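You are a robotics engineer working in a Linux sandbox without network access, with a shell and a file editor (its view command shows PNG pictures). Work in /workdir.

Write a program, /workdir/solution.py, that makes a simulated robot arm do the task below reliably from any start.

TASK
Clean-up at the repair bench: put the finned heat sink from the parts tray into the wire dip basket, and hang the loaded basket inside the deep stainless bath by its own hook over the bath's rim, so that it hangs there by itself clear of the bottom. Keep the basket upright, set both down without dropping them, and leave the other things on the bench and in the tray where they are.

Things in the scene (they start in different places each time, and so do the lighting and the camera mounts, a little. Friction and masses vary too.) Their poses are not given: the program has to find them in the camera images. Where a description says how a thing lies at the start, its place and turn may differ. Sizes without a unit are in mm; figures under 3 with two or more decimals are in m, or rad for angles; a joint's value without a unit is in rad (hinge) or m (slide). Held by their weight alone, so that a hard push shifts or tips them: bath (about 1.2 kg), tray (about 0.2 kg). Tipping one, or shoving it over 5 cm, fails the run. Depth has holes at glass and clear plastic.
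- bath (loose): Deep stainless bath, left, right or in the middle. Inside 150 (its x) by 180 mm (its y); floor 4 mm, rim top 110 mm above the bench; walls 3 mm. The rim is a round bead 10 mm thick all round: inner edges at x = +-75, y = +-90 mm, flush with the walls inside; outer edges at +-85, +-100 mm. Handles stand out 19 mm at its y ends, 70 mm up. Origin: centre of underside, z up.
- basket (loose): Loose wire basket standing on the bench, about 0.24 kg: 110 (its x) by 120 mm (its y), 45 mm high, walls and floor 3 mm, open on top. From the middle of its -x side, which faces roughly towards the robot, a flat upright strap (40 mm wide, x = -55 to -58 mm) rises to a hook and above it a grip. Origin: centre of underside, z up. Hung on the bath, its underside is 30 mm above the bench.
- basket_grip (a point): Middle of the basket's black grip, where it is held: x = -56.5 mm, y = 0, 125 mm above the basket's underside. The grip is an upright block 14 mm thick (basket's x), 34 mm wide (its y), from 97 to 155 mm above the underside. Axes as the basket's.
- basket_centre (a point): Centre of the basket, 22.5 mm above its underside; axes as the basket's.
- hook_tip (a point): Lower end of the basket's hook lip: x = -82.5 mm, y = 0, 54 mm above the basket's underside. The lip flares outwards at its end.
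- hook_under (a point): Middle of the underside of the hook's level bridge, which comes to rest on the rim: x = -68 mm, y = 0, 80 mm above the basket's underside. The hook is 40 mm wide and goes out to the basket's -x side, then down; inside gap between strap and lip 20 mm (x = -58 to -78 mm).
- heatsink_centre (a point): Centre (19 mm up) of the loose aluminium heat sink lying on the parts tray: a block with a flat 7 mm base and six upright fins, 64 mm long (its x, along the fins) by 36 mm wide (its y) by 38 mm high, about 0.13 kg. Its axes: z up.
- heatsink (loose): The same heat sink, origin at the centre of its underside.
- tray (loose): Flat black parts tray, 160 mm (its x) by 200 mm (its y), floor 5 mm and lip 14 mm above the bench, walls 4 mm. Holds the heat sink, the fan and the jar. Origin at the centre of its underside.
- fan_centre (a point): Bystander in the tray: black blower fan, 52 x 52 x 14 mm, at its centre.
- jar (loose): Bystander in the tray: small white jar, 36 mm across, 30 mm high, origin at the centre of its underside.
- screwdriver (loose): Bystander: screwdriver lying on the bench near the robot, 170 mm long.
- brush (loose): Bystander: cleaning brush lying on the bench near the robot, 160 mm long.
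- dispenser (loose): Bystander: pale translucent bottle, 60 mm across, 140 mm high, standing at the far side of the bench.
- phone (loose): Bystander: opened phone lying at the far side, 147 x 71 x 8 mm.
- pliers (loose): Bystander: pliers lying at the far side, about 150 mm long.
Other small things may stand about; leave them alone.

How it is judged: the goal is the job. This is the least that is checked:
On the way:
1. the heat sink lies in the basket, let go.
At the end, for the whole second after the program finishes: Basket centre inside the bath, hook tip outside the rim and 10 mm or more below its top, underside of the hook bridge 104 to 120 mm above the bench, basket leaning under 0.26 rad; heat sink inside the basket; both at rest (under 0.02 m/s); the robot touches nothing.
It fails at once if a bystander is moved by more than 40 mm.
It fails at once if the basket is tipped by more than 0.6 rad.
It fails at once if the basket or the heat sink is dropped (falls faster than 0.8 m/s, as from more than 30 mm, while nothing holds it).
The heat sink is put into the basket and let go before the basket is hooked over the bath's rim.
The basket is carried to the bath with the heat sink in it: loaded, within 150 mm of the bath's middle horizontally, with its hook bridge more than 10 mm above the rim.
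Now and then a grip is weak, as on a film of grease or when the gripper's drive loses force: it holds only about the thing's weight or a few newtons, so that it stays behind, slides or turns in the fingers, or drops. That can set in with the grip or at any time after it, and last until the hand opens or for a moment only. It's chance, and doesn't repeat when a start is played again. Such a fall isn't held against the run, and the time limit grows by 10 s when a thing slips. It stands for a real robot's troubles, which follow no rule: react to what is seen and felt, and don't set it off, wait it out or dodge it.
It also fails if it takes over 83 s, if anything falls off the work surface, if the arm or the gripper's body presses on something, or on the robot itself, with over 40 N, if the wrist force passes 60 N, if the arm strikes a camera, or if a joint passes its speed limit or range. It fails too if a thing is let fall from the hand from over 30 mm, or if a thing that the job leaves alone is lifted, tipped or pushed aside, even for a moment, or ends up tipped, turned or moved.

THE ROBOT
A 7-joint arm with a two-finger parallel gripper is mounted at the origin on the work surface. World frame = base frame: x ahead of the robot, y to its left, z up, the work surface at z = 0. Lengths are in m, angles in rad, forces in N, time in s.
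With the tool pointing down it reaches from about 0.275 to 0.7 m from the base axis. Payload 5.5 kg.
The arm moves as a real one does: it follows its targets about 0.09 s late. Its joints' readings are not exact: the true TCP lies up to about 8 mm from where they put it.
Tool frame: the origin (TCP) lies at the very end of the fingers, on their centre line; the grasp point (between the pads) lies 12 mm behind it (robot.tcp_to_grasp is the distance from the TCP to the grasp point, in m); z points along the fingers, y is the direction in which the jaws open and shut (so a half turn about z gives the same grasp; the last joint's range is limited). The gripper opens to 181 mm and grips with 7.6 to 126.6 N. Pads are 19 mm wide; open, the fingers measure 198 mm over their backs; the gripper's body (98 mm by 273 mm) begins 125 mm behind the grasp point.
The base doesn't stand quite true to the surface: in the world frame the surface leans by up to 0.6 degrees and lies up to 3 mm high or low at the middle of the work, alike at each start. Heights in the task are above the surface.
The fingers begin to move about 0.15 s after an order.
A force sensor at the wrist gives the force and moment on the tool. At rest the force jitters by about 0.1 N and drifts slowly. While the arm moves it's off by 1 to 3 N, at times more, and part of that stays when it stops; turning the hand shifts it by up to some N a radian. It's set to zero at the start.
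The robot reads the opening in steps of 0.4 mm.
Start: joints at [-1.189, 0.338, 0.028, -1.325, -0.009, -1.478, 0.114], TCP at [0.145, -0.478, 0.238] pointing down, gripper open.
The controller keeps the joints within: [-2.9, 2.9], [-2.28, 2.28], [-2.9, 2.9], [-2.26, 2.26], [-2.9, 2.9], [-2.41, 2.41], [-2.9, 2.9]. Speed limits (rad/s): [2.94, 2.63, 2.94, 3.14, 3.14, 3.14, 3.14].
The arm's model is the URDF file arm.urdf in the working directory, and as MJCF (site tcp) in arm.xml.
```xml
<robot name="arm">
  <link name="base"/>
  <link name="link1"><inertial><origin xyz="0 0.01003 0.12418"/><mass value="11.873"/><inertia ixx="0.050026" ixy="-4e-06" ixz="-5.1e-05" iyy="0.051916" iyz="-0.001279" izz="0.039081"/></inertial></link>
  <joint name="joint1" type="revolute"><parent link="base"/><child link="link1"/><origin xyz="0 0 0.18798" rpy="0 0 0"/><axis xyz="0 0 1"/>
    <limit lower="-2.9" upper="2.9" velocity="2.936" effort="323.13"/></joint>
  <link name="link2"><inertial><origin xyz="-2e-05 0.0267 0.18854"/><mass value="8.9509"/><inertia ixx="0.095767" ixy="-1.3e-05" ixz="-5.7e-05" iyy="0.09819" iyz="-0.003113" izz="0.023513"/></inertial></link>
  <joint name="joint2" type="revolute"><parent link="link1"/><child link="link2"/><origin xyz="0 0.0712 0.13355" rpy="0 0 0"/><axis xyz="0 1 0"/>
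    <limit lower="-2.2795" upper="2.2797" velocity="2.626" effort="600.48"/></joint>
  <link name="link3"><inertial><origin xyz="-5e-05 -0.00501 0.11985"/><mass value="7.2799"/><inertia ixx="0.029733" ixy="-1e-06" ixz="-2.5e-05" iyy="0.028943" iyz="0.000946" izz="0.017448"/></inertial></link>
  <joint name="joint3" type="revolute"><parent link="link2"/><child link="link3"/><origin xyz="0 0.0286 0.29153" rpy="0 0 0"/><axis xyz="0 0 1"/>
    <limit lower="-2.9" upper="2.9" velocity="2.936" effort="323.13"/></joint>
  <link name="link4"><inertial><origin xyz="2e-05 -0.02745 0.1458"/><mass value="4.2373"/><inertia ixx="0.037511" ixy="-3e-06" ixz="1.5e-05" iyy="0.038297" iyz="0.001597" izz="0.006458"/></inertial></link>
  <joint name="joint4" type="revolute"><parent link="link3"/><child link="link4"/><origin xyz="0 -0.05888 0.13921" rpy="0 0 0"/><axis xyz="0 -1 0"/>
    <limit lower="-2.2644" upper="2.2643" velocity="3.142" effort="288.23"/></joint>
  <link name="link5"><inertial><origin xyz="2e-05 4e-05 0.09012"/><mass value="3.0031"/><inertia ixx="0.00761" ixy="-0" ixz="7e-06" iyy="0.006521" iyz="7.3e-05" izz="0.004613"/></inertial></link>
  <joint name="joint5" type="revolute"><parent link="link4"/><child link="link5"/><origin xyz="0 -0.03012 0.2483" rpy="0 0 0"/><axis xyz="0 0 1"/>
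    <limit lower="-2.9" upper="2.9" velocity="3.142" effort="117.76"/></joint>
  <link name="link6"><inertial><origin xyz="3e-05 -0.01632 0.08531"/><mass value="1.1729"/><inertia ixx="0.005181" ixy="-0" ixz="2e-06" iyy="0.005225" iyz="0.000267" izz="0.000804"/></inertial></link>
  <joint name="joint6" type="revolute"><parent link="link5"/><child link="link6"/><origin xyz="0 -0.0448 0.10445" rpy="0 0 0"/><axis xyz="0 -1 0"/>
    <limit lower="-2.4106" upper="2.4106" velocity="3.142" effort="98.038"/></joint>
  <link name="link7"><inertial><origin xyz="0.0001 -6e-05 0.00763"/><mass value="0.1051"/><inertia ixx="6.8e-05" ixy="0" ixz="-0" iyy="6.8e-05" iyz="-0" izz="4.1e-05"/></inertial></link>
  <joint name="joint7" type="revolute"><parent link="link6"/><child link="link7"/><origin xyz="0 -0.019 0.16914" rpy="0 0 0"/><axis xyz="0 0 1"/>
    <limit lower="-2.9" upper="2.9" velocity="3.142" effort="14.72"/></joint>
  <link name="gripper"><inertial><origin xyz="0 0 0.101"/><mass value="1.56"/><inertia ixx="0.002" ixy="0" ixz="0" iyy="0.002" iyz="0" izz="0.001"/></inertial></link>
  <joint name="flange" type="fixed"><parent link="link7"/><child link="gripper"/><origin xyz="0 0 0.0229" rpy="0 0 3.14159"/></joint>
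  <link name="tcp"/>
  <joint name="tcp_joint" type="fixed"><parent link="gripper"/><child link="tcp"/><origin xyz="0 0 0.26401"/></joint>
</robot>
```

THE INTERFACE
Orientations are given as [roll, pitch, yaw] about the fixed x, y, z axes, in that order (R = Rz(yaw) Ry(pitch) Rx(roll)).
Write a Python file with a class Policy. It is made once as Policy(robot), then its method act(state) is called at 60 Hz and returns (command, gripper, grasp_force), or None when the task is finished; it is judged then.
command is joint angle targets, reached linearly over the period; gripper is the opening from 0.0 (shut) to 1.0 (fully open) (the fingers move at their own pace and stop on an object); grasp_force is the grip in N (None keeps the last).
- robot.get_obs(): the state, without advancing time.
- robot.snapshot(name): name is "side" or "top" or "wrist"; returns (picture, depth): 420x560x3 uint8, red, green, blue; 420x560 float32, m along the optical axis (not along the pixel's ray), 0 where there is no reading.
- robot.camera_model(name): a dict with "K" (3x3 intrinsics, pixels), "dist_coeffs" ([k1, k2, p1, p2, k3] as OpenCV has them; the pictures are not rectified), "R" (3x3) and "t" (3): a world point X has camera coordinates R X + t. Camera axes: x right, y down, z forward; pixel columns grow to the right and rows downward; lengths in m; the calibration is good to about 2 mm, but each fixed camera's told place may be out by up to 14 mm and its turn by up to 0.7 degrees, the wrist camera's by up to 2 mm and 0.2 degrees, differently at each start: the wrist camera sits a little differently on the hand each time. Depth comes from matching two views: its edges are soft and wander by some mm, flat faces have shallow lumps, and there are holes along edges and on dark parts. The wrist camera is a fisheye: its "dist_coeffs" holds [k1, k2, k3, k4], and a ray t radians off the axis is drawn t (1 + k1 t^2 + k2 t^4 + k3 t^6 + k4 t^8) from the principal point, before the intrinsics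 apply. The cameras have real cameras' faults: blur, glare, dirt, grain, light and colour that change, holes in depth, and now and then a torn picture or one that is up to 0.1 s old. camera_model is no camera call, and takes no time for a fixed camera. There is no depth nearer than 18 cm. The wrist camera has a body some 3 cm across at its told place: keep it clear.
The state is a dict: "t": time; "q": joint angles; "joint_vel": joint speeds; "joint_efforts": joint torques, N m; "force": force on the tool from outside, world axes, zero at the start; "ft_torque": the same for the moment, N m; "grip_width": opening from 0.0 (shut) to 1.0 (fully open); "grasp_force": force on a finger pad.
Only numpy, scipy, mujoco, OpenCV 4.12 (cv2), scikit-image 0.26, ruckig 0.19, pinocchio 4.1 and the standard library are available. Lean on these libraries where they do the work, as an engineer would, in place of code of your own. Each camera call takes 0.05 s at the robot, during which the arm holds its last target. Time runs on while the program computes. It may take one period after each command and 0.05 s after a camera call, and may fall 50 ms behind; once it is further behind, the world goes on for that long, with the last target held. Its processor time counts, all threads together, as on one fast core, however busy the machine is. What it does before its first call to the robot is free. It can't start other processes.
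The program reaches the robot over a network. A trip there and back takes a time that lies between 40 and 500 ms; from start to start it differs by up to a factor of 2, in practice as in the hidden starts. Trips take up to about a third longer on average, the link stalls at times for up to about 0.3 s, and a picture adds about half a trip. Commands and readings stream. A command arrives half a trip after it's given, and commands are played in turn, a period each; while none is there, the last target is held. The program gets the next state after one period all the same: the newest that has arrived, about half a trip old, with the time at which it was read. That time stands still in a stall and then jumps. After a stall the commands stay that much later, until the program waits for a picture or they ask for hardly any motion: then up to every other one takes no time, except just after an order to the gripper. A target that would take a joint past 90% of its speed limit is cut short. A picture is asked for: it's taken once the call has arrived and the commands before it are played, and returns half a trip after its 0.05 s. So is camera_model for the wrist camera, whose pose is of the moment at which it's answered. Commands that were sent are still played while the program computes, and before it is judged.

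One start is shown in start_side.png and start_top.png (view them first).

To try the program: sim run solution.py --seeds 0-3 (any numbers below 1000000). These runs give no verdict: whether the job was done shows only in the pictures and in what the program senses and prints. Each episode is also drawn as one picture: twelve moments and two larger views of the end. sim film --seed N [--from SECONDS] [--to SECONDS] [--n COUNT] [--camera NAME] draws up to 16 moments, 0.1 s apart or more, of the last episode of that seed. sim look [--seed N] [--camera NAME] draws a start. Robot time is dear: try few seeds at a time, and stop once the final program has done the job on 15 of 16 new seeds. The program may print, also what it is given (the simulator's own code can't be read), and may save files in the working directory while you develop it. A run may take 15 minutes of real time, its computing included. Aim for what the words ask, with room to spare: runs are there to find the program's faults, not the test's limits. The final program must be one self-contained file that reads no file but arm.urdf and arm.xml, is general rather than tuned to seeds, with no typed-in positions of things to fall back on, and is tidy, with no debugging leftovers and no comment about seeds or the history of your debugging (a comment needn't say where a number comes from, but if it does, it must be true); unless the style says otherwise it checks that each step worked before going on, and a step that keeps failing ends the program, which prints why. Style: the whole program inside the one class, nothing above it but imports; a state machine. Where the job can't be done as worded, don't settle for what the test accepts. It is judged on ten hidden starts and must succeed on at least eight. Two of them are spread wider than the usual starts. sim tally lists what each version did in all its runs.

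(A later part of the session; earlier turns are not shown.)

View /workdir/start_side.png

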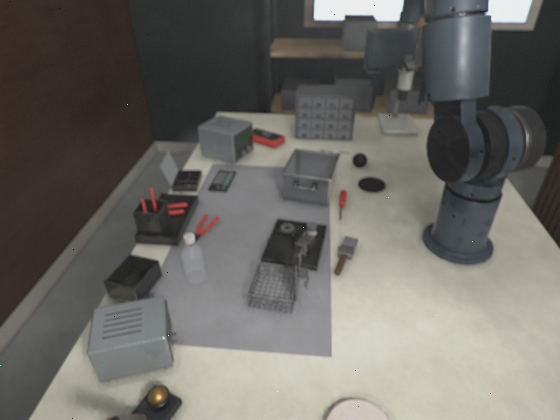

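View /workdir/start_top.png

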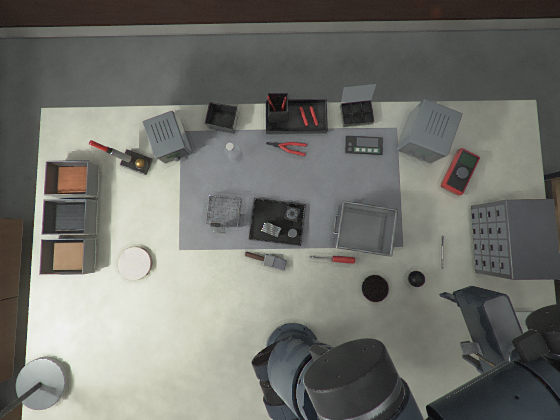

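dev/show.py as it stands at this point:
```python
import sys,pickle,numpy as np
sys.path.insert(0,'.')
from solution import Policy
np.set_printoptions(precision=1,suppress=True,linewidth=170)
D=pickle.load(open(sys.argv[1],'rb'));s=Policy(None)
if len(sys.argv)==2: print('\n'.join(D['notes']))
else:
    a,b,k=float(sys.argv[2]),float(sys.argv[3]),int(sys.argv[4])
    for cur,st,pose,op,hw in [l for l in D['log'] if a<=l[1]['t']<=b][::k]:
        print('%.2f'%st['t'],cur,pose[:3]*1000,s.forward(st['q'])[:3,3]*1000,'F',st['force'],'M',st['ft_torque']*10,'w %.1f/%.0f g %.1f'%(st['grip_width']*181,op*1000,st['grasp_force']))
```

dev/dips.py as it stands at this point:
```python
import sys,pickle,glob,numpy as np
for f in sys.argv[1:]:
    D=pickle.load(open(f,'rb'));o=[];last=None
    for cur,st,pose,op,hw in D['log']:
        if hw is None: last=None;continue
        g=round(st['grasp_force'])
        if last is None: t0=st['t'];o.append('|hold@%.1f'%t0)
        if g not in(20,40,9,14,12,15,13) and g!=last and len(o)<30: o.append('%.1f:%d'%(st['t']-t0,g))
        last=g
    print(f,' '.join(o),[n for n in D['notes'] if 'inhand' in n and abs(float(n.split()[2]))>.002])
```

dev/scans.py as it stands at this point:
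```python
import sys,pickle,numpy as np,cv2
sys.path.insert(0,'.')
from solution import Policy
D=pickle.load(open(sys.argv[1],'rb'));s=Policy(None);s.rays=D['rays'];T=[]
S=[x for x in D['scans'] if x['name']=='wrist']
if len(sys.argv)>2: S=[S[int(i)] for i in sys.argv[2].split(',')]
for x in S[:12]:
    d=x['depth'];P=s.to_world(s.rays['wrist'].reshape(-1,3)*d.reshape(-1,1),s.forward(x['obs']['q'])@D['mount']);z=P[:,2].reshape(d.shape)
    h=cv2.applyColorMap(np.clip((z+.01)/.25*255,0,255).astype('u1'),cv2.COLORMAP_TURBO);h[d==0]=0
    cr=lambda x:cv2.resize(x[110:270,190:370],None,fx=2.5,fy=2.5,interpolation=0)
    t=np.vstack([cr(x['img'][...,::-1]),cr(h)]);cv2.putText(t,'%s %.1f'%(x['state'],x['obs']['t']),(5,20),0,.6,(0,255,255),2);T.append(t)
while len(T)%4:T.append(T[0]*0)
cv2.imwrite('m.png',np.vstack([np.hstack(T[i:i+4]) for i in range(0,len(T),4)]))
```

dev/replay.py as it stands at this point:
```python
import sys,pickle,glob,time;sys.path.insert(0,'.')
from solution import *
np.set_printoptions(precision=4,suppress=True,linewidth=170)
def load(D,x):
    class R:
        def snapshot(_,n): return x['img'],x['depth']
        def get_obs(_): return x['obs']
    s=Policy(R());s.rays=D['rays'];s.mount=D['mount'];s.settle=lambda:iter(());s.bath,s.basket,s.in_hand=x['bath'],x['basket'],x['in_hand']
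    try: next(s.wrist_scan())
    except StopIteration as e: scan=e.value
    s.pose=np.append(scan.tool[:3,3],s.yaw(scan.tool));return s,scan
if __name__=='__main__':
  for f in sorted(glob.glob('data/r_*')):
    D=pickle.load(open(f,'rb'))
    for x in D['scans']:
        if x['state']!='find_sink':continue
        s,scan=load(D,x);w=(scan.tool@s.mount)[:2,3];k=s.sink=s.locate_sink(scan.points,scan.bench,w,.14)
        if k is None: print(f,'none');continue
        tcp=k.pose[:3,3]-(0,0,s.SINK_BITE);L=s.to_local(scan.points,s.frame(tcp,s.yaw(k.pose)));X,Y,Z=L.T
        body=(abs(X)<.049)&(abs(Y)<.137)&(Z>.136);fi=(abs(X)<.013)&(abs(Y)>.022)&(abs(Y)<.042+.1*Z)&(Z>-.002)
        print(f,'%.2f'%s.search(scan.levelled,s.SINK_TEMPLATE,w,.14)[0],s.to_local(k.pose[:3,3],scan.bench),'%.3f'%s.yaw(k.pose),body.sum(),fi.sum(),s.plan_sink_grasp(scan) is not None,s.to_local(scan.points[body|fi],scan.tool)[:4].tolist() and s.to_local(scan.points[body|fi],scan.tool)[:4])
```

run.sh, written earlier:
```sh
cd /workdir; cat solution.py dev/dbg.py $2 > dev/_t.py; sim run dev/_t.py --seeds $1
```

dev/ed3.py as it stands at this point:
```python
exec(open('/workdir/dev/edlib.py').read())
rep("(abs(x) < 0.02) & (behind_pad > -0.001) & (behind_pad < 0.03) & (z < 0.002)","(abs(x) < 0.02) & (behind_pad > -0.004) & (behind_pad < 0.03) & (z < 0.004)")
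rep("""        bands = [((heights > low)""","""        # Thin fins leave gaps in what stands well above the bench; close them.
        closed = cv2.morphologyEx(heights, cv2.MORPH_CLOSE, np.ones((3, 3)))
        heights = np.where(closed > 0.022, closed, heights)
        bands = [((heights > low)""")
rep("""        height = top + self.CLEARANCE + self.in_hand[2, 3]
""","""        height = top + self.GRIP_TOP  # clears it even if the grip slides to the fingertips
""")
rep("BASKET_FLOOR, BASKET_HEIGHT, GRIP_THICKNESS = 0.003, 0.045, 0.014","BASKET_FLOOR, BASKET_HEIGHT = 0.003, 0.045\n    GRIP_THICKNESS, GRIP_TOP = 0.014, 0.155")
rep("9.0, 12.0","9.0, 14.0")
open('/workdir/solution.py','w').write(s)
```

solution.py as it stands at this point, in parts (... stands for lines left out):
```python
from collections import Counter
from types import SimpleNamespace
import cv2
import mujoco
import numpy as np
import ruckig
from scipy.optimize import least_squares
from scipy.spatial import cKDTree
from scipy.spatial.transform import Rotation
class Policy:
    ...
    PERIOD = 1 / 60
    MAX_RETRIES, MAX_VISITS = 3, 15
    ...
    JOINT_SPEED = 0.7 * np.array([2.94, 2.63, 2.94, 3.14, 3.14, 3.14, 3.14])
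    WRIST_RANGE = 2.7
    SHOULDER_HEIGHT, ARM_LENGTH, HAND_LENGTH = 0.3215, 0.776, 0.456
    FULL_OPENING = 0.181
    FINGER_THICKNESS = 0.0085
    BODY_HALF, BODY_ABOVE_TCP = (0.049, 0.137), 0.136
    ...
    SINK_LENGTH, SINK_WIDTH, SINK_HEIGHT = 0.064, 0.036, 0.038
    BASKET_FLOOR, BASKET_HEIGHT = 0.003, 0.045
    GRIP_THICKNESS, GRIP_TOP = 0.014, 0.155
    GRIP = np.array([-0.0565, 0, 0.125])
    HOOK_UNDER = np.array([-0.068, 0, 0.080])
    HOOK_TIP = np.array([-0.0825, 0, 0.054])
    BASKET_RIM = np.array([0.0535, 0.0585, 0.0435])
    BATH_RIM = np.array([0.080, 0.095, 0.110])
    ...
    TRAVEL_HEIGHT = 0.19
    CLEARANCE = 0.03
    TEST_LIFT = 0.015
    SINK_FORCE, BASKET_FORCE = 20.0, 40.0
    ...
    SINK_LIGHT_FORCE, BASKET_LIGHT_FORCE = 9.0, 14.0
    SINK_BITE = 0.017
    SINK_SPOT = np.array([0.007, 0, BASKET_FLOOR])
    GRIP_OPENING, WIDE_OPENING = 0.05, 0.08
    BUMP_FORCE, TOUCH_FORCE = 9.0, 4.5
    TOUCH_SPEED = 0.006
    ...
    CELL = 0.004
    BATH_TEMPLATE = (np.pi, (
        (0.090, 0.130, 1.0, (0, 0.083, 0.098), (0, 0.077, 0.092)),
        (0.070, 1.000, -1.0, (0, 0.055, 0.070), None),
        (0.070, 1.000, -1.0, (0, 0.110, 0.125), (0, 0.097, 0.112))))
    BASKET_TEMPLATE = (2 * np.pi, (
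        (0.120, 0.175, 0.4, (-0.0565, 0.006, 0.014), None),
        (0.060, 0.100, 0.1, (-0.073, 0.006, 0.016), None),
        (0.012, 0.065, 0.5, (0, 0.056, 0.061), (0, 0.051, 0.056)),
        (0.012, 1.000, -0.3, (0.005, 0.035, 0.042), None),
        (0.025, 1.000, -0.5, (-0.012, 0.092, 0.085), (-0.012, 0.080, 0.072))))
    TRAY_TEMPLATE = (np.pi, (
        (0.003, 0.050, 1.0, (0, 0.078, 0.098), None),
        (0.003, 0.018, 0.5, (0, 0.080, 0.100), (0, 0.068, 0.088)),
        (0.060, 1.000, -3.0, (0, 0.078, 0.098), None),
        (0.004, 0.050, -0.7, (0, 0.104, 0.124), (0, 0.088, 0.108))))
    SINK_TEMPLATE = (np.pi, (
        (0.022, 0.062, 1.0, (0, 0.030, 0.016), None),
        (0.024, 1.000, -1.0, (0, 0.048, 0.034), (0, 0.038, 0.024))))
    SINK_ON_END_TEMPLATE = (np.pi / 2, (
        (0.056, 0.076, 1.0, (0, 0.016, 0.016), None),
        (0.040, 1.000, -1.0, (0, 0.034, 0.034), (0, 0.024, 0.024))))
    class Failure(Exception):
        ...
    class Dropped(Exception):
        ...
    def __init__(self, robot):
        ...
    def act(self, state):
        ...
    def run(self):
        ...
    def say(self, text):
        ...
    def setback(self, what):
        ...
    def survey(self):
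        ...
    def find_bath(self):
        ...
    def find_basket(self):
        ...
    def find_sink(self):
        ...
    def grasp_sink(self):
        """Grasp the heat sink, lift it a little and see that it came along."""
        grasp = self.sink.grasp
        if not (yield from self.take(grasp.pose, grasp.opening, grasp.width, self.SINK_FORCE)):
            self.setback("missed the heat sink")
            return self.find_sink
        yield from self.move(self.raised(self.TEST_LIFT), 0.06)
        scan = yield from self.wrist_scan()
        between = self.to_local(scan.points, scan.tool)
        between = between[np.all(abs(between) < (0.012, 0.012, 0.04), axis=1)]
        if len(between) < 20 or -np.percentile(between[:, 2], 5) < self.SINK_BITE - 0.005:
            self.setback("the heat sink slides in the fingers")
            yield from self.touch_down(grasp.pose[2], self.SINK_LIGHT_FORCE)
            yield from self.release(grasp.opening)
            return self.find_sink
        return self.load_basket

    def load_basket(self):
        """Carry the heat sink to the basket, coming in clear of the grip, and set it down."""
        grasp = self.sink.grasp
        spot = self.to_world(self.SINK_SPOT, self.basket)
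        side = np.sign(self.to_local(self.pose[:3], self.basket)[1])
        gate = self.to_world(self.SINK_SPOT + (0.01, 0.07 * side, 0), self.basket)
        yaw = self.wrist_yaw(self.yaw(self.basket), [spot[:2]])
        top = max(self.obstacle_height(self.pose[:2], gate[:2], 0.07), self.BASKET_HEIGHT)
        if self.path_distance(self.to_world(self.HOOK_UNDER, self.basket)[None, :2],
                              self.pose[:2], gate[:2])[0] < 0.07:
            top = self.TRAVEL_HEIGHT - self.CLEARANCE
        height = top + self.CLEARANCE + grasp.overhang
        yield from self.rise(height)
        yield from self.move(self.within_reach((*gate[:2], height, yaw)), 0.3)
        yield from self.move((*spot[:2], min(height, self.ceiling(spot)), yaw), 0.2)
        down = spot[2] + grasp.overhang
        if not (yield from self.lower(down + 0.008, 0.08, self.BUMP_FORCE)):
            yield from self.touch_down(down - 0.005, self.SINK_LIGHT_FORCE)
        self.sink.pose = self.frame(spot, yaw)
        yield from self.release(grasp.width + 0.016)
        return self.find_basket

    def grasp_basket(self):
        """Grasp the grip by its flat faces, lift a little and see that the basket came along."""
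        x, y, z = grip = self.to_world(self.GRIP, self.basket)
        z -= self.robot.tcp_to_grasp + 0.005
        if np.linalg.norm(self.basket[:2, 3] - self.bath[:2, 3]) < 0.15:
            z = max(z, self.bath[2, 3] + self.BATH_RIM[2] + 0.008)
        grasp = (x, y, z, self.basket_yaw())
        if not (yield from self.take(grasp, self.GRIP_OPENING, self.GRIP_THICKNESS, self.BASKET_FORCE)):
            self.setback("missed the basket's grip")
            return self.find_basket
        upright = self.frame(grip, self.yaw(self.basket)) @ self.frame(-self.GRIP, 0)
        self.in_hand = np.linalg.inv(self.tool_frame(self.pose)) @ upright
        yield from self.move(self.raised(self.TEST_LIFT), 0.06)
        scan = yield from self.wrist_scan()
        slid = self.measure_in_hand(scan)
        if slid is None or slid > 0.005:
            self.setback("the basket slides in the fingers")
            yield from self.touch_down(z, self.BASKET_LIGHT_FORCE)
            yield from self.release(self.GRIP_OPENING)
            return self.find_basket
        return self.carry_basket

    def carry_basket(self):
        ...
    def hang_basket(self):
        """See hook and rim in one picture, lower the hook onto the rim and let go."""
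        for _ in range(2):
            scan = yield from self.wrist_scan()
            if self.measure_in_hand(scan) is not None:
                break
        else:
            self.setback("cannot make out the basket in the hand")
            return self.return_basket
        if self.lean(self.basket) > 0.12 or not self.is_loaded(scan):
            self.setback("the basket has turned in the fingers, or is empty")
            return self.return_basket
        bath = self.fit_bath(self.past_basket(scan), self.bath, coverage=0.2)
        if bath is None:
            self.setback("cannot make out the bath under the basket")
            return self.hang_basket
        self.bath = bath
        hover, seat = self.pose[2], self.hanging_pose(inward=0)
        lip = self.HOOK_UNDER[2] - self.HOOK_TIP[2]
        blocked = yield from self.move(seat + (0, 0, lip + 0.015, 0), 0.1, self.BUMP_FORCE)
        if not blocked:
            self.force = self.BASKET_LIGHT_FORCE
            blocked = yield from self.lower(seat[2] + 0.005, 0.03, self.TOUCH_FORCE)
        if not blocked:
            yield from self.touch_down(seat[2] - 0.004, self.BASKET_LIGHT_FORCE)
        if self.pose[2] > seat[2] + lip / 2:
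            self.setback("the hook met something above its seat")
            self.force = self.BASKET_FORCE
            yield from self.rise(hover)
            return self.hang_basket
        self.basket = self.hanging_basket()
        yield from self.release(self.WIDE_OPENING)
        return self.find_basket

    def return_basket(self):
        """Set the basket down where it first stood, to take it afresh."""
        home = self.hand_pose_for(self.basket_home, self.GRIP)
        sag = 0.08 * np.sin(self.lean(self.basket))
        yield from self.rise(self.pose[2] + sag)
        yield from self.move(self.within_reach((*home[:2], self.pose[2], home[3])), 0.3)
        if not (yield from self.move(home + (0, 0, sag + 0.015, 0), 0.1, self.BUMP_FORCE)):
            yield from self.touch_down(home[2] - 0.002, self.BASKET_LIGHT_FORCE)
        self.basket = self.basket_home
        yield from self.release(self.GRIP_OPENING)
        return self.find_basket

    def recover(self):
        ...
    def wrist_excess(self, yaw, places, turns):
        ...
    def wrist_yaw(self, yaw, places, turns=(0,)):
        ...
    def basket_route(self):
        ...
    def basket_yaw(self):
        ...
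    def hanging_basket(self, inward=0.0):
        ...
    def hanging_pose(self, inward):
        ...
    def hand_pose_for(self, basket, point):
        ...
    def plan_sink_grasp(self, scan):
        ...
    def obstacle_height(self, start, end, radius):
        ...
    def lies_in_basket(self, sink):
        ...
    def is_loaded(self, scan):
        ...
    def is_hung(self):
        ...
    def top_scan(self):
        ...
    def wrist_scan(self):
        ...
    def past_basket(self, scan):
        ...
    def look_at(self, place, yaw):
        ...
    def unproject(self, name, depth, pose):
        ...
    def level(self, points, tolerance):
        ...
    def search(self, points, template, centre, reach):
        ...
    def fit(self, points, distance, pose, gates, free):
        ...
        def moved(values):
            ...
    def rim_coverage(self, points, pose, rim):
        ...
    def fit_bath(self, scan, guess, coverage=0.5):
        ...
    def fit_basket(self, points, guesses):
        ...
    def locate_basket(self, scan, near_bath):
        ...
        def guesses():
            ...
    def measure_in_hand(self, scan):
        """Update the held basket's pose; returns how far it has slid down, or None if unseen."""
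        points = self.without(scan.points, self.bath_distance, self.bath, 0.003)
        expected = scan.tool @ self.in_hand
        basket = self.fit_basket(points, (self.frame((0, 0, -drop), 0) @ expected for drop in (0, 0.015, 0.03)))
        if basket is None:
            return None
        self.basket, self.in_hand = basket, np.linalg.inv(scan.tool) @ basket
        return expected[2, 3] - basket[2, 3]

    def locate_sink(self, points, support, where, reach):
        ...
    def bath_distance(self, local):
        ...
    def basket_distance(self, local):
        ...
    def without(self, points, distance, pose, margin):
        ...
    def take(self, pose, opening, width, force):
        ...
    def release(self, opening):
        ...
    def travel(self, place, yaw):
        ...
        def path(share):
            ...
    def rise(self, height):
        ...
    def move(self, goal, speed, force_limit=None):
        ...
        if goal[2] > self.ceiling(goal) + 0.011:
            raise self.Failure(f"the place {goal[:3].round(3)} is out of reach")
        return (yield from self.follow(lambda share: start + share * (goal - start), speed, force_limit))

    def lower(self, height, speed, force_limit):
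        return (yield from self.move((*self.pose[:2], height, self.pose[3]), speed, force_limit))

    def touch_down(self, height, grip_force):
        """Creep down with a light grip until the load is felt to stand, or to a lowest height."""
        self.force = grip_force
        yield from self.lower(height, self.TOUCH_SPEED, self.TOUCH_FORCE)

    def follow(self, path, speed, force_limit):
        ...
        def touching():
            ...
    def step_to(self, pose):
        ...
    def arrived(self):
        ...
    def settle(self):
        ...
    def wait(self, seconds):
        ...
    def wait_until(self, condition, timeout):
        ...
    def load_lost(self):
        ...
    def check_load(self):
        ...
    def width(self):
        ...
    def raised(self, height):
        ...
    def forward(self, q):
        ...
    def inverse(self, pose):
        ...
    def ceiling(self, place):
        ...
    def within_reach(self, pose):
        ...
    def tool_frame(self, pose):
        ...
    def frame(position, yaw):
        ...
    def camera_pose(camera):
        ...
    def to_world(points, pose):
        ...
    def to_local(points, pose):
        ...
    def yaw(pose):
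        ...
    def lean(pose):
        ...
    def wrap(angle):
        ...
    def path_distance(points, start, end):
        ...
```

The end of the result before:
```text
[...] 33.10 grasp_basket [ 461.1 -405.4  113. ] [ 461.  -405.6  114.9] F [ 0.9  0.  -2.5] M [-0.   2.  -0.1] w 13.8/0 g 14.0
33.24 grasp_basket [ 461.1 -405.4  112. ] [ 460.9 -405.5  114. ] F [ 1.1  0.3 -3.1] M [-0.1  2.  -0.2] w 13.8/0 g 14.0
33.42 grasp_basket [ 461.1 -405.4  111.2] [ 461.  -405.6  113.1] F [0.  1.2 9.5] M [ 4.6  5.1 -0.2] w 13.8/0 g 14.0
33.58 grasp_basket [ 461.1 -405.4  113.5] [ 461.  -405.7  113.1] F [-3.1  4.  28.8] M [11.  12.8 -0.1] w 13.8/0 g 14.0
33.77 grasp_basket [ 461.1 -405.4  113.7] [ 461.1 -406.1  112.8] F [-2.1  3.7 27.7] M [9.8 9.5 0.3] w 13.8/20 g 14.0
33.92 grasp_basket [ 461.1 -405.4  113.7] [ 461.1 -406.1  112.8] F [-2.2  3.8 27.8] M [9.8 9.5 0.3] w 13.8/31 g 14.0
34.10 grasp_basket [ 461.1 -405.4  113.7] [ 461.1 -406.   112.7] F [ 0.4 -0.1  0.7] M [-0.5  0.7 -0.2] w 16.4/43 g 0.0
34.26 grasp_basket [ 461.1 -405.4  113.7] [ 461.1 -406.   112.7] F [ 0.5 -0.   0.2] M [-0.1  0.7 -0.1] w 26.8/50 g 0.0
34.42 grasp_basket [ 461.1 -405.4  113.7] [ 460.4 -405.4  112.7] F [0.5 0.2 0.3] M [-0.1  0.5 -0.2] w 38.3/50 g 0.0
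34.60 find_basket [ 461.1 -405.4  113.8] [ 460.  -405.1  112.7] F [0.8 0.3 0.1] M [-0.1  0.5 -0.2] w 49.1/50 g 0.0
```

```bash
cd /workdir; cat > dev/ed4.py <<'E'
exec(open('/workdir/dev/edlib.py').read())
rep("""        down = spot[2] + grasp.overhang
        if not (yield from self.lower(down + 0.008, 0.08, self.BUMP_FORCE)):
            yield from self.touch_down(down - 0.005, self.SINK_LIGHT_FORCE)
""","""        down = np.array([*spot[:2], spot[2] + grasp.overhang - 0.001, yaw])
        yield from self.set_down(down, 0.025, self.SINK_LIGHT_FORCE)
""")
rep("yield from self.touch_down(grasp.pose[2], self.SINK_LIGHT_FORCE)","yield from self.touch_down(grasp.pose[2], self.SINK_LIGHT_FORCE)")
rep("""        blocked = yield from self.move(seat + (0, 0, lip + 0.015, 0), 0.1, self.BUMP_FORCE)
        if not blocked:
            self.force = self.BASKET_LIGHT_FORCE
            blocked = yield from self.lower(seat[2] + 0.005, 0.03, self.TOUCH_FORCE)
        if not blocked:
            yield from self.touch_down(seat[2] - 0.004, self.BASKET_LIGHT_FORCE)
""","""        yield from self.set_down(seat, lip + 0.015, self.BASKET_LIGHT_FORCE)
""")
rep("""        if not (yield from self.move(home + (0, 0, sag + 0.015, 0), 0.1, self.BUMP_FORCE)):
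            yield from self.touch_down(home[2] - 0.002, self.BASKET_LIGHT_FORCE)
""","""        yield from self.set_down(home, 0.045 + sag, self.BASKET_LIGHT_FORCE)
""")
rep("""    def touch_down(self""",'''    def set_down(self, pose, allowance, grip_force):
        """Bring the load down to rest at a hand pose, expecting contact from `allowance` above it."""
        if (yield from self.move(pose + (0, 0, allowance, 0), 0.1, self.BUMP_FORCE)):
            return
        self.force = grip_force
        if not (yield from self.lower(pose[2] + 0.005, 0.03, self.TOUCH_FORCE)):
            yield from self.touch_down(pose[2] - 0.004, grip_force)

    def touch_down(self''')
rep("if slid is None or slid > 0.005:","if slid is None or slid > 0.005 or self.lean(self.basket) > 0.06:")
rep("""        if self.lean(self.basket) > 0.12 or not self.is_loaded(scan):""","""        pitch, roll = abs(self.basket[2, :2])
        if pitch > 0.08 or roll > 0.2 or not self.is_loaded(scan):""")
rep("""        basket = self.fit_basket(points, (self.frame((0, 0, -drop), 0) @ expected for drop in (0, 0.015, 0.03)))
""","""        guesses = []
        for roll in (0, 0.2, -0.2):
            slip = np.eye(4)
            slip[:3, :3] = Rotation.from_euler("x", roll).as_matrix()
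            slip[:3, 3] = self.GRIP - slip[:3, :3] @ self.GRIP
            guesses += [self.frame((0, 0, -drop), 0) @ expected @ slip for drop in (0, 0.015, 0.03)]
        basket = self.fit_basket(points, guesses)
""")
open('/workdir/solution.py','w').write(s)
E
python dev/ed4.py
mk(){ cat > dev/inj_$1.py <<E

Dbg=Policy
class Policy(Dbg):
    k=0
    def act(s,st):
        o=Dbg.act(s,st)
        if s.cur=='$2' and o is not None and s.k<$3*60+14:
            s.k+=1
            if s.k>$3*60: return o[0],((s.held_width or .02)+.006)/.181,o[2]
        return o
E
}; mk a load_basket 1.5; mk b carry_basket 0.7; mk c carry_basket 2.0; mk d hang_basket 0.3; mk e hang_basket 2.2
bash dev/run.sh 18-19 dev/inj_a.py | grep -v -e printed:; bash dev/run.sh 20 dev/inj_b.py | grep -v -e printed:
```

```text
seed 18: ran (59.76 s, 1.85 s of it while the program computed)
  peaks (forces smoothed over 0.04 s; joint_speed as a share of its limit): {'wrist_N': 17.41, 'joint_speed': 0.62}
    [ 16.5 s] the load fell from the fingers
    final: tip [-92.7  -1.9  85. ] bridge [-74.6  -2.  108.6] lean 0.147 bath moved [ 1.3 -0.6]
    [ 58.2 s] done: the loaded basket hangs on the rim
    survey@0.0 find_bath@0.0 find_basket@4.6 find_sink@7.1 grasp_sink@9.0 load_basket@14.2 recover@16.5 find_basket@16.9 find_sink@20.0 grasp_sink@22.5 load_basket@28.1 find_basket@34.9 grasp_basket@38.4 carry_basket@43.3 hang_basket@47.0 find_basket@54.1 data/r_047244.pkl
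seed 19: ran (65.9 s, 1.59 s of it while the program computed)
  peaks (forces smoothed over 0.04 s; joint_speed as a share of its limit): {'wrist_N': 58.04, 'joint_speed': 0.51}
    [ 17.8 s] the load fell from the fingers
    [ 20.4 s] no room for the fingers beside the heat sink
    [ 26.7 s] missed the heat sink
    final: tip [-92.5   0.3  85.4] bridge [-74.4   0.3 109.1] lean 0.145 bath moved [-5.3 -7. ]
    [ 64.3 s] done: the loaded basket hangs on the rim
    survey@0.0 find_bath@0.0 find_basket@3.8 find_sink@6.3 grasp_sink@9.7 load_basket@15.2 recover@17.8 find_sink@18.2 find_sink@20.4 grasp_sink@22.2 find_sink@26.7 grasp_sink@30.3 load_basket@35.2 find_basket@43.6 grasp_basket@47.1 carry_basket@52.4 hang_basket@55.4 find_basket@62.3 data/r_246717.pkl
seed 18 drawn, picture: /workdir/pics/film_56_18.png
seed 19 drawn, picture: /workdir/pics/film_56_19.png
2 run
seed 20: ran (64.97 s, 2.03 s of it while the program computed)
  peaks (forces smoothed over 0.04 s; joint_speed as a share of its limit): {'wrist_N': 25.46, 'joint_speed': 0.5}
    [ 33.1 s] the load fell from the fingers
    [ 40.9 s] the basket slides in the fingers
    final: tip [-92.8  -0.5  85.5] bridge [-74.6  -0.5 109.1] lean 0.149 bath moved [ 0.6 -0.1]
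    [ 63.4 s] done: the loaded basket hangs on the rim
    survey@0.0 find_bath@0.0 find_basket@3.9 find_sink@6.8 grasp_sink@9.3 load_basket@14.9 find_basket@22.4 grasp_basket@26.2 carry_basket@31.4 recover@33.1 find_basket@33.5 grasp_basket@35.0 find_basket@43.1 grasp_basket@45.7 carry_basket@50.8 hang_basket@54.4 find_basket@61.2 data/r_214176.pkl
seed 20 drawn, picture: /workdir/pics/film_57_20.png
1 run
```

```bash
cd /workdir; python dev/show.py data/r_246717.pkl | sed -n 10,24p; python dev/show.py data/r_246717.pkl 23.5 27.2 8; python dev/show.py data/r_214176.pkl | sed -n 17,30p; python dev/dips.py data/r_214176.pkl; python dev/scans.py data/r_246717.pkl 4,5,6,7
```

View /workdir/m.png

```text
6.3 search 2 0.0 [-0.048 -0.048] -0.785
9.7 search 2 1.0 [0.547 0.344] -0.371
13.6 lower 0.06 False 0.0
20.4 search 2 1.0 [0.511 0.169] -0.771
22.2 search 2 1.0 [0.512 0.17 ] -0.771
26.6 lower 0.06 True 8.706
30.3 search 2 1.0 [0.512 0.17 ] -0.871
33.6 lower 0.06 False 0.0
41.9 lower 0.03 False 0.0
43.0 lower 0.006 True 6.735
47.1 search 5 0.762 [ 0.411 -0.384] -0.142
47.1 cover basket 1.0 [ 410.055 -383.94    -4.166] -0.157 0.004
47.1 search 2 1.0 [0.012 0.   ] -0.271
50.4 lower 0.06 False 0.0
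52.4 cover basket 0.792 [ 411.142 -384.217   12.079] -0.157 0.007
23.51 grasp_sink [510.8 167.3 190. ] [501.6 181.1 191.2] F [-1.8 -0.9 -1. ] M [-0.1  0.1  0.1] w 87.9/88 g 0.0
23.66 grasp_sink [512.  165.7 190. ] [506.5 175.  191.2] F [-1.7 -0.9 -0.9] M [-0.2 -0.   0.2] w 87.9/88 g 0.0
23.80 grasp_sink [512.1 165.6 190. ] [509.9 170.6 191. ] F [-2.1 -1.7  0.3] M [-0.3 -0.1  0.2] w 87.9/88 g 0.0
23.93 grasp_sink [512.1 165.6 186.6] [511.2 168.7 191. ] F [-1.2 -1.3 -0.4] M [-0.  -0.1  0.1] w 87.9/88 g 0.0
24.05 grasp_sink [512.1 165.6 169.6] [511.5 168.  190.8] F [-1.6 -0.6 -0.3] M [-0.   0.1  0.1] w 87.9/88 g 0.0
24.20 grasp_sink [512.1 165.6 139.3] [513.3 167.5 189.6] F [-1.8 -1.   1.2] M [-0.2  0.4  0.1] w 87.9/88 g 0.0
24.33 grasp_sink [512.1 165.6 107.1] [515.7 167.8 174.7] F [-1.7 -0.8 -1. ] M [-0.2  0.2  0.1] w 87.9/88 g 0.0
24.47 grasp_sink [512.1 165.6  85.1] [514.9 167.4 144.9] F [-0.8 -0.8  0.1] M [-0.1  0.2  0.1] w 87.9/88 g 0.0
24.59 grasp_sink [512.1 165.6  78.3] [514.  167.  113.7] F [-1.4 -0.5 -2.6] M [-0.1  0.   0.1] w 87.9/88 g 0.0
24.73 grasp_sink [512.1 165.6  78.1] [512.5 166.3  87.2] F [-1.3 -1.5 -1.7] M [-0.   0.2  0.1] w 87.9/88 g 0.0
24.88 grasp_sink [512.1 165.6  78.1] [512.3 166.1  78.4] F [-1.4 -1.2 -0.9] M [-0.1  0.1  0.1] w 87.9/88 g 0.0
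25.00 grasp_sink [512.1 165.6  77. ] [512.7 166.2  78.1] F [-1.5 -0.7  0.4] M [-0.1 -0.   0.1] w 87.9/88 g 0.0
25.03 grasp_sink [512.1 165.6  71.8] [512.7 166.1  78. ] F [-1.7 -0.8  0.4] M [-0.1  0.   0. ] w 87.9/88 g 0.0
25.27 grasp_sink [512.1 165.6  63.8] [512.  165.7  77.3] F [-1.6 -0.5  0. ] M [0.2 0.2 0.1] w 87.9/88 g 0.0
25.38 grasp_sink [512.1 165.6  55.8] [512.6 165.4  76.7] F [-1.6 -0.7 -0.1] M [-0.1  0.   0. ] w 87.9/88 g 0.0
25.51 grasp_sink [512.1 165.6  47.8] [513.6 165.8  73.4] F [-2.3 -0.7  0.2] M [-0.1  0.   0.1] w 87.9/88 g 0.0
25.67 grasp_sink [512.1 165.6  39.8] [512.8 165.4  62.7] F [-1.7 -1.2  0.1] M [-0.1  0.1  0.1] w 87.9/88 g 0.0
25.80 grasp_sink [512.1 165.6  31.8] [512.1 165.1  53.3] F [-1.4 -1.1  0.3] M [-0.   0.   0.1] w 87.9/88 g 0.0
25.93 grasp_sink [512.1 165.6  24. ] [512.2 165.2  45.2] F [-2.2 -0.4 -0.6] M [-0.  -0.1  0. ] w 87.9/88 g 0.0
26.07 grasp_sink [512.1 165.6  19.1] [512.3 165.2  36.8] F [-1.6 -0.8 -0.7] M [-0.1  0.1  0. ] w 87.9/88 g 0.0
26.20 grasp_sink [512.1 165.6  18.1] [512.2 165.2  29.3] F [-0.7 -1.  -0.5] M [-0.   0.   0.1] w 87.9/88 g 0.0
26.34 grasp_sink [512.1 165.6  19.1] [514.5 166.3  23.2] F [ 1.   1.6 -0.3] M [ 3.7 -5.7  1. ] w 87.9/88 g 1.0
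26.46 grasp_sink [512.1 165.6  24.7] [512.1 165.2  18.4] F [ 0.1 -0.7  0.2] M [ 1.7 -3.6  1.2] w 87.9/88 g 1.3
26.59 grasp_sink [512.1 165.6  26.9] [511.6 165.   17.4] F [-0.8  0.2 -0.2] M [ 2.  -1.7  0.8] w 87.9/88 g 0.7
26.73 find_sink [512.1 165.6  27.1] [509.1 163.9  18.1] F [ 0.1 -0.2 -1.2] M [ 2.1 -1.7  0.8] w 87.9/88 g 0.6
26.88 find_sink [512.1 165.6  34.6] [508.9 163.8  23.6] F [-1.8 -0.7  0.1] M [ 0.  -0.2  0.1] w 87.9/88 g 0.0
26.99 find_sink [512.1 165.6  55.3] [510.8 164.7  26.1] F [-1.4 -1.  -0.5] M [ 0.1 -0.3  0.1] w 87.9/88 g 0.0
27.14 find_sink [512.1 165.6  81.9] [510.1 164.4  32.3] F [-1.8 -1.  -2.2] M [-0.  -0.1  0.1] w 87.9/88 g 0.0
26.2 search 2 1.0 [0.012 0.   ] -0.071
29.6 lower 0.06 False 0.0
31.4 cover basket 0.792 [ 562.743 -346.186   11.631] 0.106 0.01
31.4 inhand -0.000621288807401553 grip [  1.292  -0.285 -17.442] hook [ 1.01  11.477 27.49 ] 0.01
35.0 search 5 0.796 [ 0.549 -0.367] 0.458
35.0 cover basket 1.0 [ 548.382 -367.326   -4.952] 0.469 0.018
35.0 search 2 1.0 [-0.008  0.008] -0.471
39.0 lower 0.06 False 0.0
40.9 cover basket 0.771 [ 547.934 -365.335   -3.11 ] 0.467 0.009
40.9 inhand 0.013361061134409588 grip [-2.577  0.286 -3.19 ] hook [-2.953 11.831 41.796] 0.009
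42.2 lower 0.006 True 15.609
45.7 search 5 0.768 [ 0.548 -0.365] 0.458
45.7 cover basket 0.958 [ 548.113 -366.048   -4.561] 0.464 0.014
45.7 search 2 1.0 [-0.008  0.008] -0.471
data/r_214176.pkl |hold@13.8 5.3:8 |hold@30.1 2.4:0 |hold@39.8 0.0:28 0.0:24 0.0:23 0.0:22 0.1:21 |hold@49.8 ['40.9 inhand 0.013361061134409588 grip [-2.577  0.286 -3.19 ] hook [-2.953 11.831 41.796] 0.009']
```

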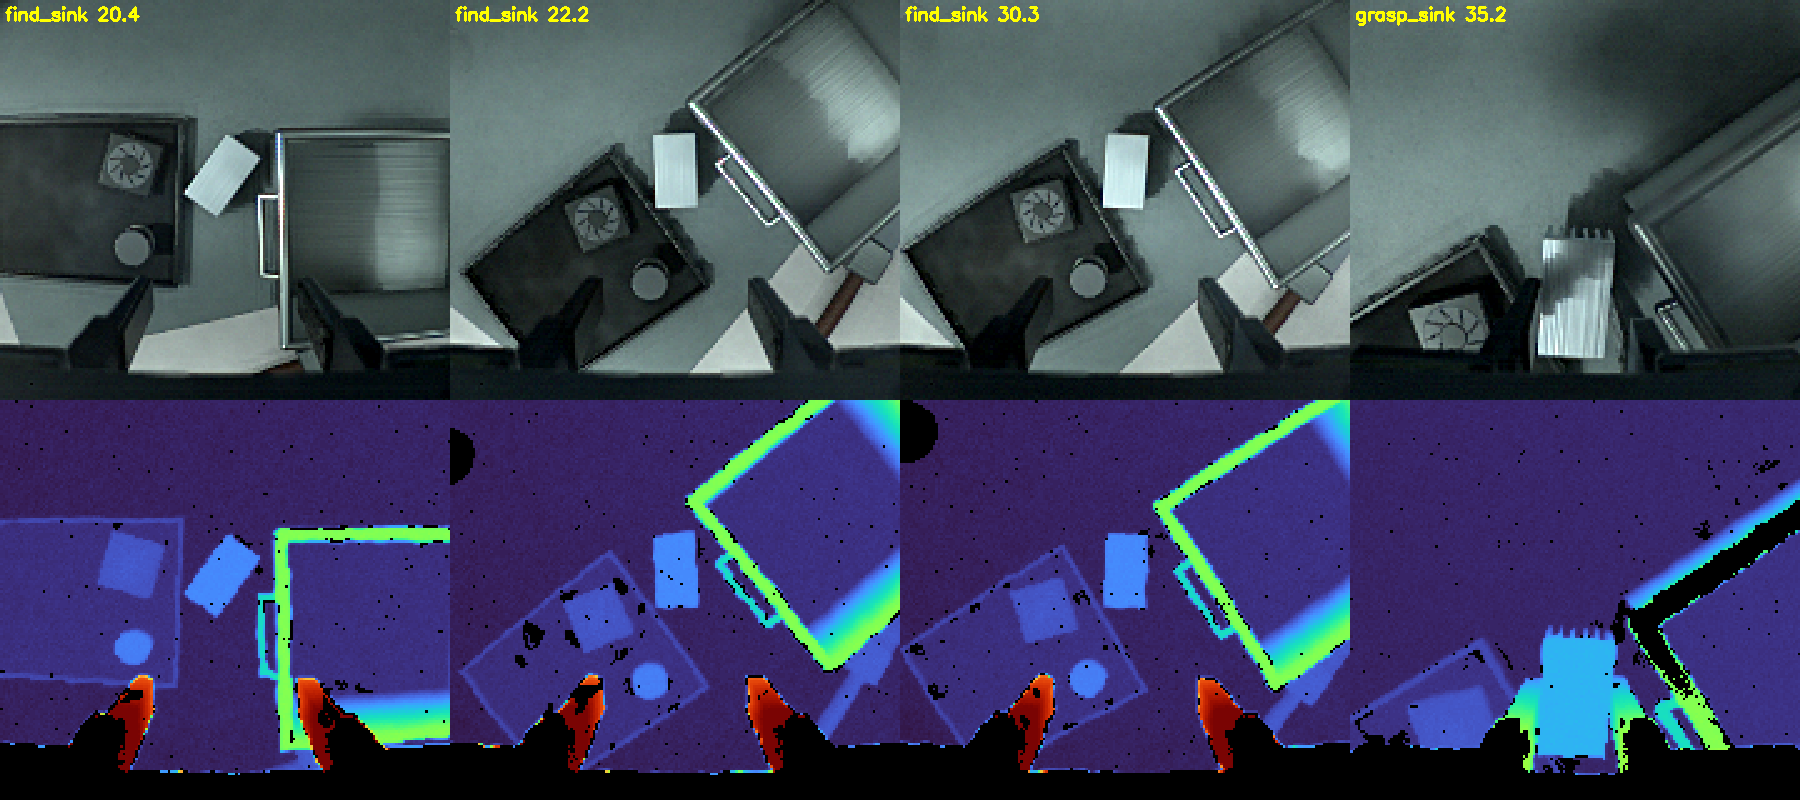

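```bash
cd /workdir; python dev/show.py data/r_246717.pkl 26.18 26.45 1; cat > dev/c.py <<'E'
from replay import *
D=pickle.load(open('data/r_246717.pkl','rb'))
for idx,t in((6,26.25),(7,34.0)):
    s,scan=load(D,D['scans'][idx]);st=min(D['log'],key=lambda l:abs(l[1]['t']-t))[1];T=s.forward(st['q']);print(T[:3],st['grip_width']*181)
    L=s.to_local(scan.points,T);L=L[(L[:,2]<-.04)&(abs(L[:,1])<.14)]
    for x in np.arange(-.04,.04,.005):
        k=L[(L[:,0]>x)&(L[:,0]<x+.005)&(L[:,2]<-.075)]
        if len(k):print('%.3f'%x,k[np.argmin(abs(k[:,1]))],k[:,2].min())
E
cd dev; python -c "
import os;os.chdir('..');import sys;sys.path.insert(0,'dev');exec(open('dev/c.py').read())"; cd ..; sim film --seed 19 --from 26 --to 26.4 --n 2 --camera side; python - <<'E'
import cv2,pickle
D=pickle.load(open('/workdir/data/p0.pkl','rb'))
a=cv2.resize(D['side'][0][0][20:130,340:430,::-1],None,fx=8,fy=8,interpolation=cv2.INTER_CUBIC)
b=cv2.resize(D['top'][0][0][270:380,430:560,::-1],None,fx=8,fy=8,interpolation=cv2.INTER_CUBIC)
import numpy as np
cv2.imwrite('/workdir/m.png',np.hstack([a,b]))
E
```

View /workdir/m.png

```text
26.19 grasp_sink [512.1 165.6  18.1] [512.2 165.2  29.8] F [-0.6 -0.8 -0.9] M [-0.1  0.1  0.1] w 87.9/88 g 0.0
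26.20 grasp_sink [512.1 165.6  18.1] [512.2 165.2  29.3] F [-0.7 -1.  -0.5] M [-0.   0.   0.1] w 87.9/88 g 0.0
26.22 grasp_sink [512.1 165.6  18.1] [512.2 165.2  28.3] F [-1.3 -1.  -0.5] M [-0.   0.   0.1] w 87.9/88 g 0.0
26.23 grasp_sink [512.1 165.6  18.1] [512.2 165.2  27.3] F [-1.1 -1.1 -0. ] M [-0.1  0.   0. ] w 87.9/88 g 0.1
26.25 grasp_sink [512.1 165.6  18.2] [512.2 165.1  26.4] F [-6.5 -1.5 23.4] M [-13.    1.9  -1.7] w 87.9/88 g 10.2
26.27 grasp_sink [512.1 165.6  18.2] [512.5 165.1  25.7] F [-4.8 -0.3 54.5] M [-23.8  -8.7  -0.8] w 87.9/88 g 22.0
26.28 grasp_sink [512.1 165.6  18.3] [512.9 165.2  25.1] F [-3.8 -0.  75.5] M [-33.3 -17.4  -0.1] w 87.9/88 g 29.4
26.30 grasp_sink [512.1 165.6  18.4] [513.7 165.5  24.7] F [-1.9  0.5 80.9] M [-35.9 -20.9   0.1] w 87.9/88 g 29.4
26.32 grasp_sink [512.1 165.6  18.7] [514.3 166.   24.2] F [12.5  3.6  6.7] M [  5.3 -15.9  -0.5] w 87.9/88 g 0.0
26.34 grasp_sink [512.1 165.6  19.1] [514.5 166.3  23.2] F [ 1.   1.6 -0.3] M [ 3.7 -5.7  1. ] w 87.9/88 g 1.0
26.36 grasp_sink [512.1 165.6  19.6] [514.4 166.2  22.5] F [ 0.7 -1.9  2. ] M [-0.3 -4.1  0.8] w 87.9/88 g 0.6
26.37 grasp_sink [512.1 165.6  20.2] [514.2 166.1  22.1] F [-0.8 -1.6 -0.4] M [-0.8 -1.9  0.4] w 87.9/88 g 0.5
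26.38 grasp_sink [512.1 165.6  20.9] [513.7 166.   21.2] F [-1.4  1.5 -1.5] M [ 3.9 -1.8  1.2] w 87.9/88 g 1.2
26.40 grasp_sink [512.1 165.6  21.7] [513.3 165.7  20.5] F [0.5 0.5 3.1] M [ 2.4 -6.3  1.7] w 87.9/88 g 1.9
26.42 grasp_sink [512.1 165.6  22.4] [512.9 165.6  19.8] F [-0.8 -0.5  0.2] M [ 0.9 -3.5  1. ] w 87.9/88 g 1.3
26.43 grasp_sink [512.1 165.6  23.2] [512.5 165.4  19.1] F [-1.1  0.2 -1.5] M [ 2.  -1.4  0.7] w 87.9/88 g 0.8
26.44 grasp_sink [512.1 165.6  24. ] [512.4 165.4  18.8] F [-0.7  0.2  0.2] M [ 2.4 -2.6  1.1] w 87.9/88 g 1.4
[[ 0.7285  0.685   0.0002  0.5122]
 [ 0.685  -0.7285 -0.0006  0.1651]
 [-0.0002  0.0006 -1.      0.0264]] 87.86967485069674
-0.040 [-0.0391  0.0149 -0.0786] -0.08139987707996811
-0.035 [-0.0345  0.0207 -0.0769] -0.08124041887301814
-0.030 [-0.0299  0.03   -0.079 ] -0.08043977475051244
-0.025 [-0.0238  0.0378 -0.0769] -0.08022449647581578
-0.020 [-0.0192  0.0454 -0.078 ] -0.08009217088097062
-0.015 [-0.0144  0.0495 -0.077 ] -0.07704178128010655
[[ 0.6895 -0.7243 -0.001   0.5114]
 [-0.7243 -0.6895 -0.0002  0.1657]
 [-0.0006  0.0009 -1.      0.0176]] 37.60524220305242
-0.040 [-0.0366  0.0804 -0.081 ] -0.08981382575837342
-0.035 [-0.0307  0.0758 -0.0832] -0.08999275496481232
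-0.030 [-0.0263  0.0746 -0.0879] -0.0892418486254606
-0.025 [-0.021   0.0711 -0.086 ] -0.08895376330209348
-0.020 [-0.0157  0.0675 -0.085 ] -0.09000979724843741
-0.015 [-0.0111  0.0634 -0.0763] -0.08919935725445398
-0.010 [-0.0051  0.0586 -0.0815] -0.09045514392354363
-0.005 [-0.0017  0.0552 -0.0792] -0.0889922807412839
-0.000 [ 0.0042  0.0522 -0.0859] -0.08951497243741742
0.005 [ 0.0094  0.0489 -0.0833] -0.08980756061735667
0.010 [ 0.0148  0.0454 -0.0823] -0.08877912066090485
0.015 [ 0.0183  0.0423 -0.078 ] -0.088718140917827
0.020 [ 0.0237  0.0379 -0.084 ] -0.08921471490546504
0.025 [ 0.0291  0.0343 -0.0846] -0.08925203556903906
0.030 [ 0.0345  0.0308 -0.0832] -0.08889558762061094
0.035 [ 0.0397  0.0288 -0.0858] -0.08854320578355064
picture: /workdir/pics/part_1_19.png
```

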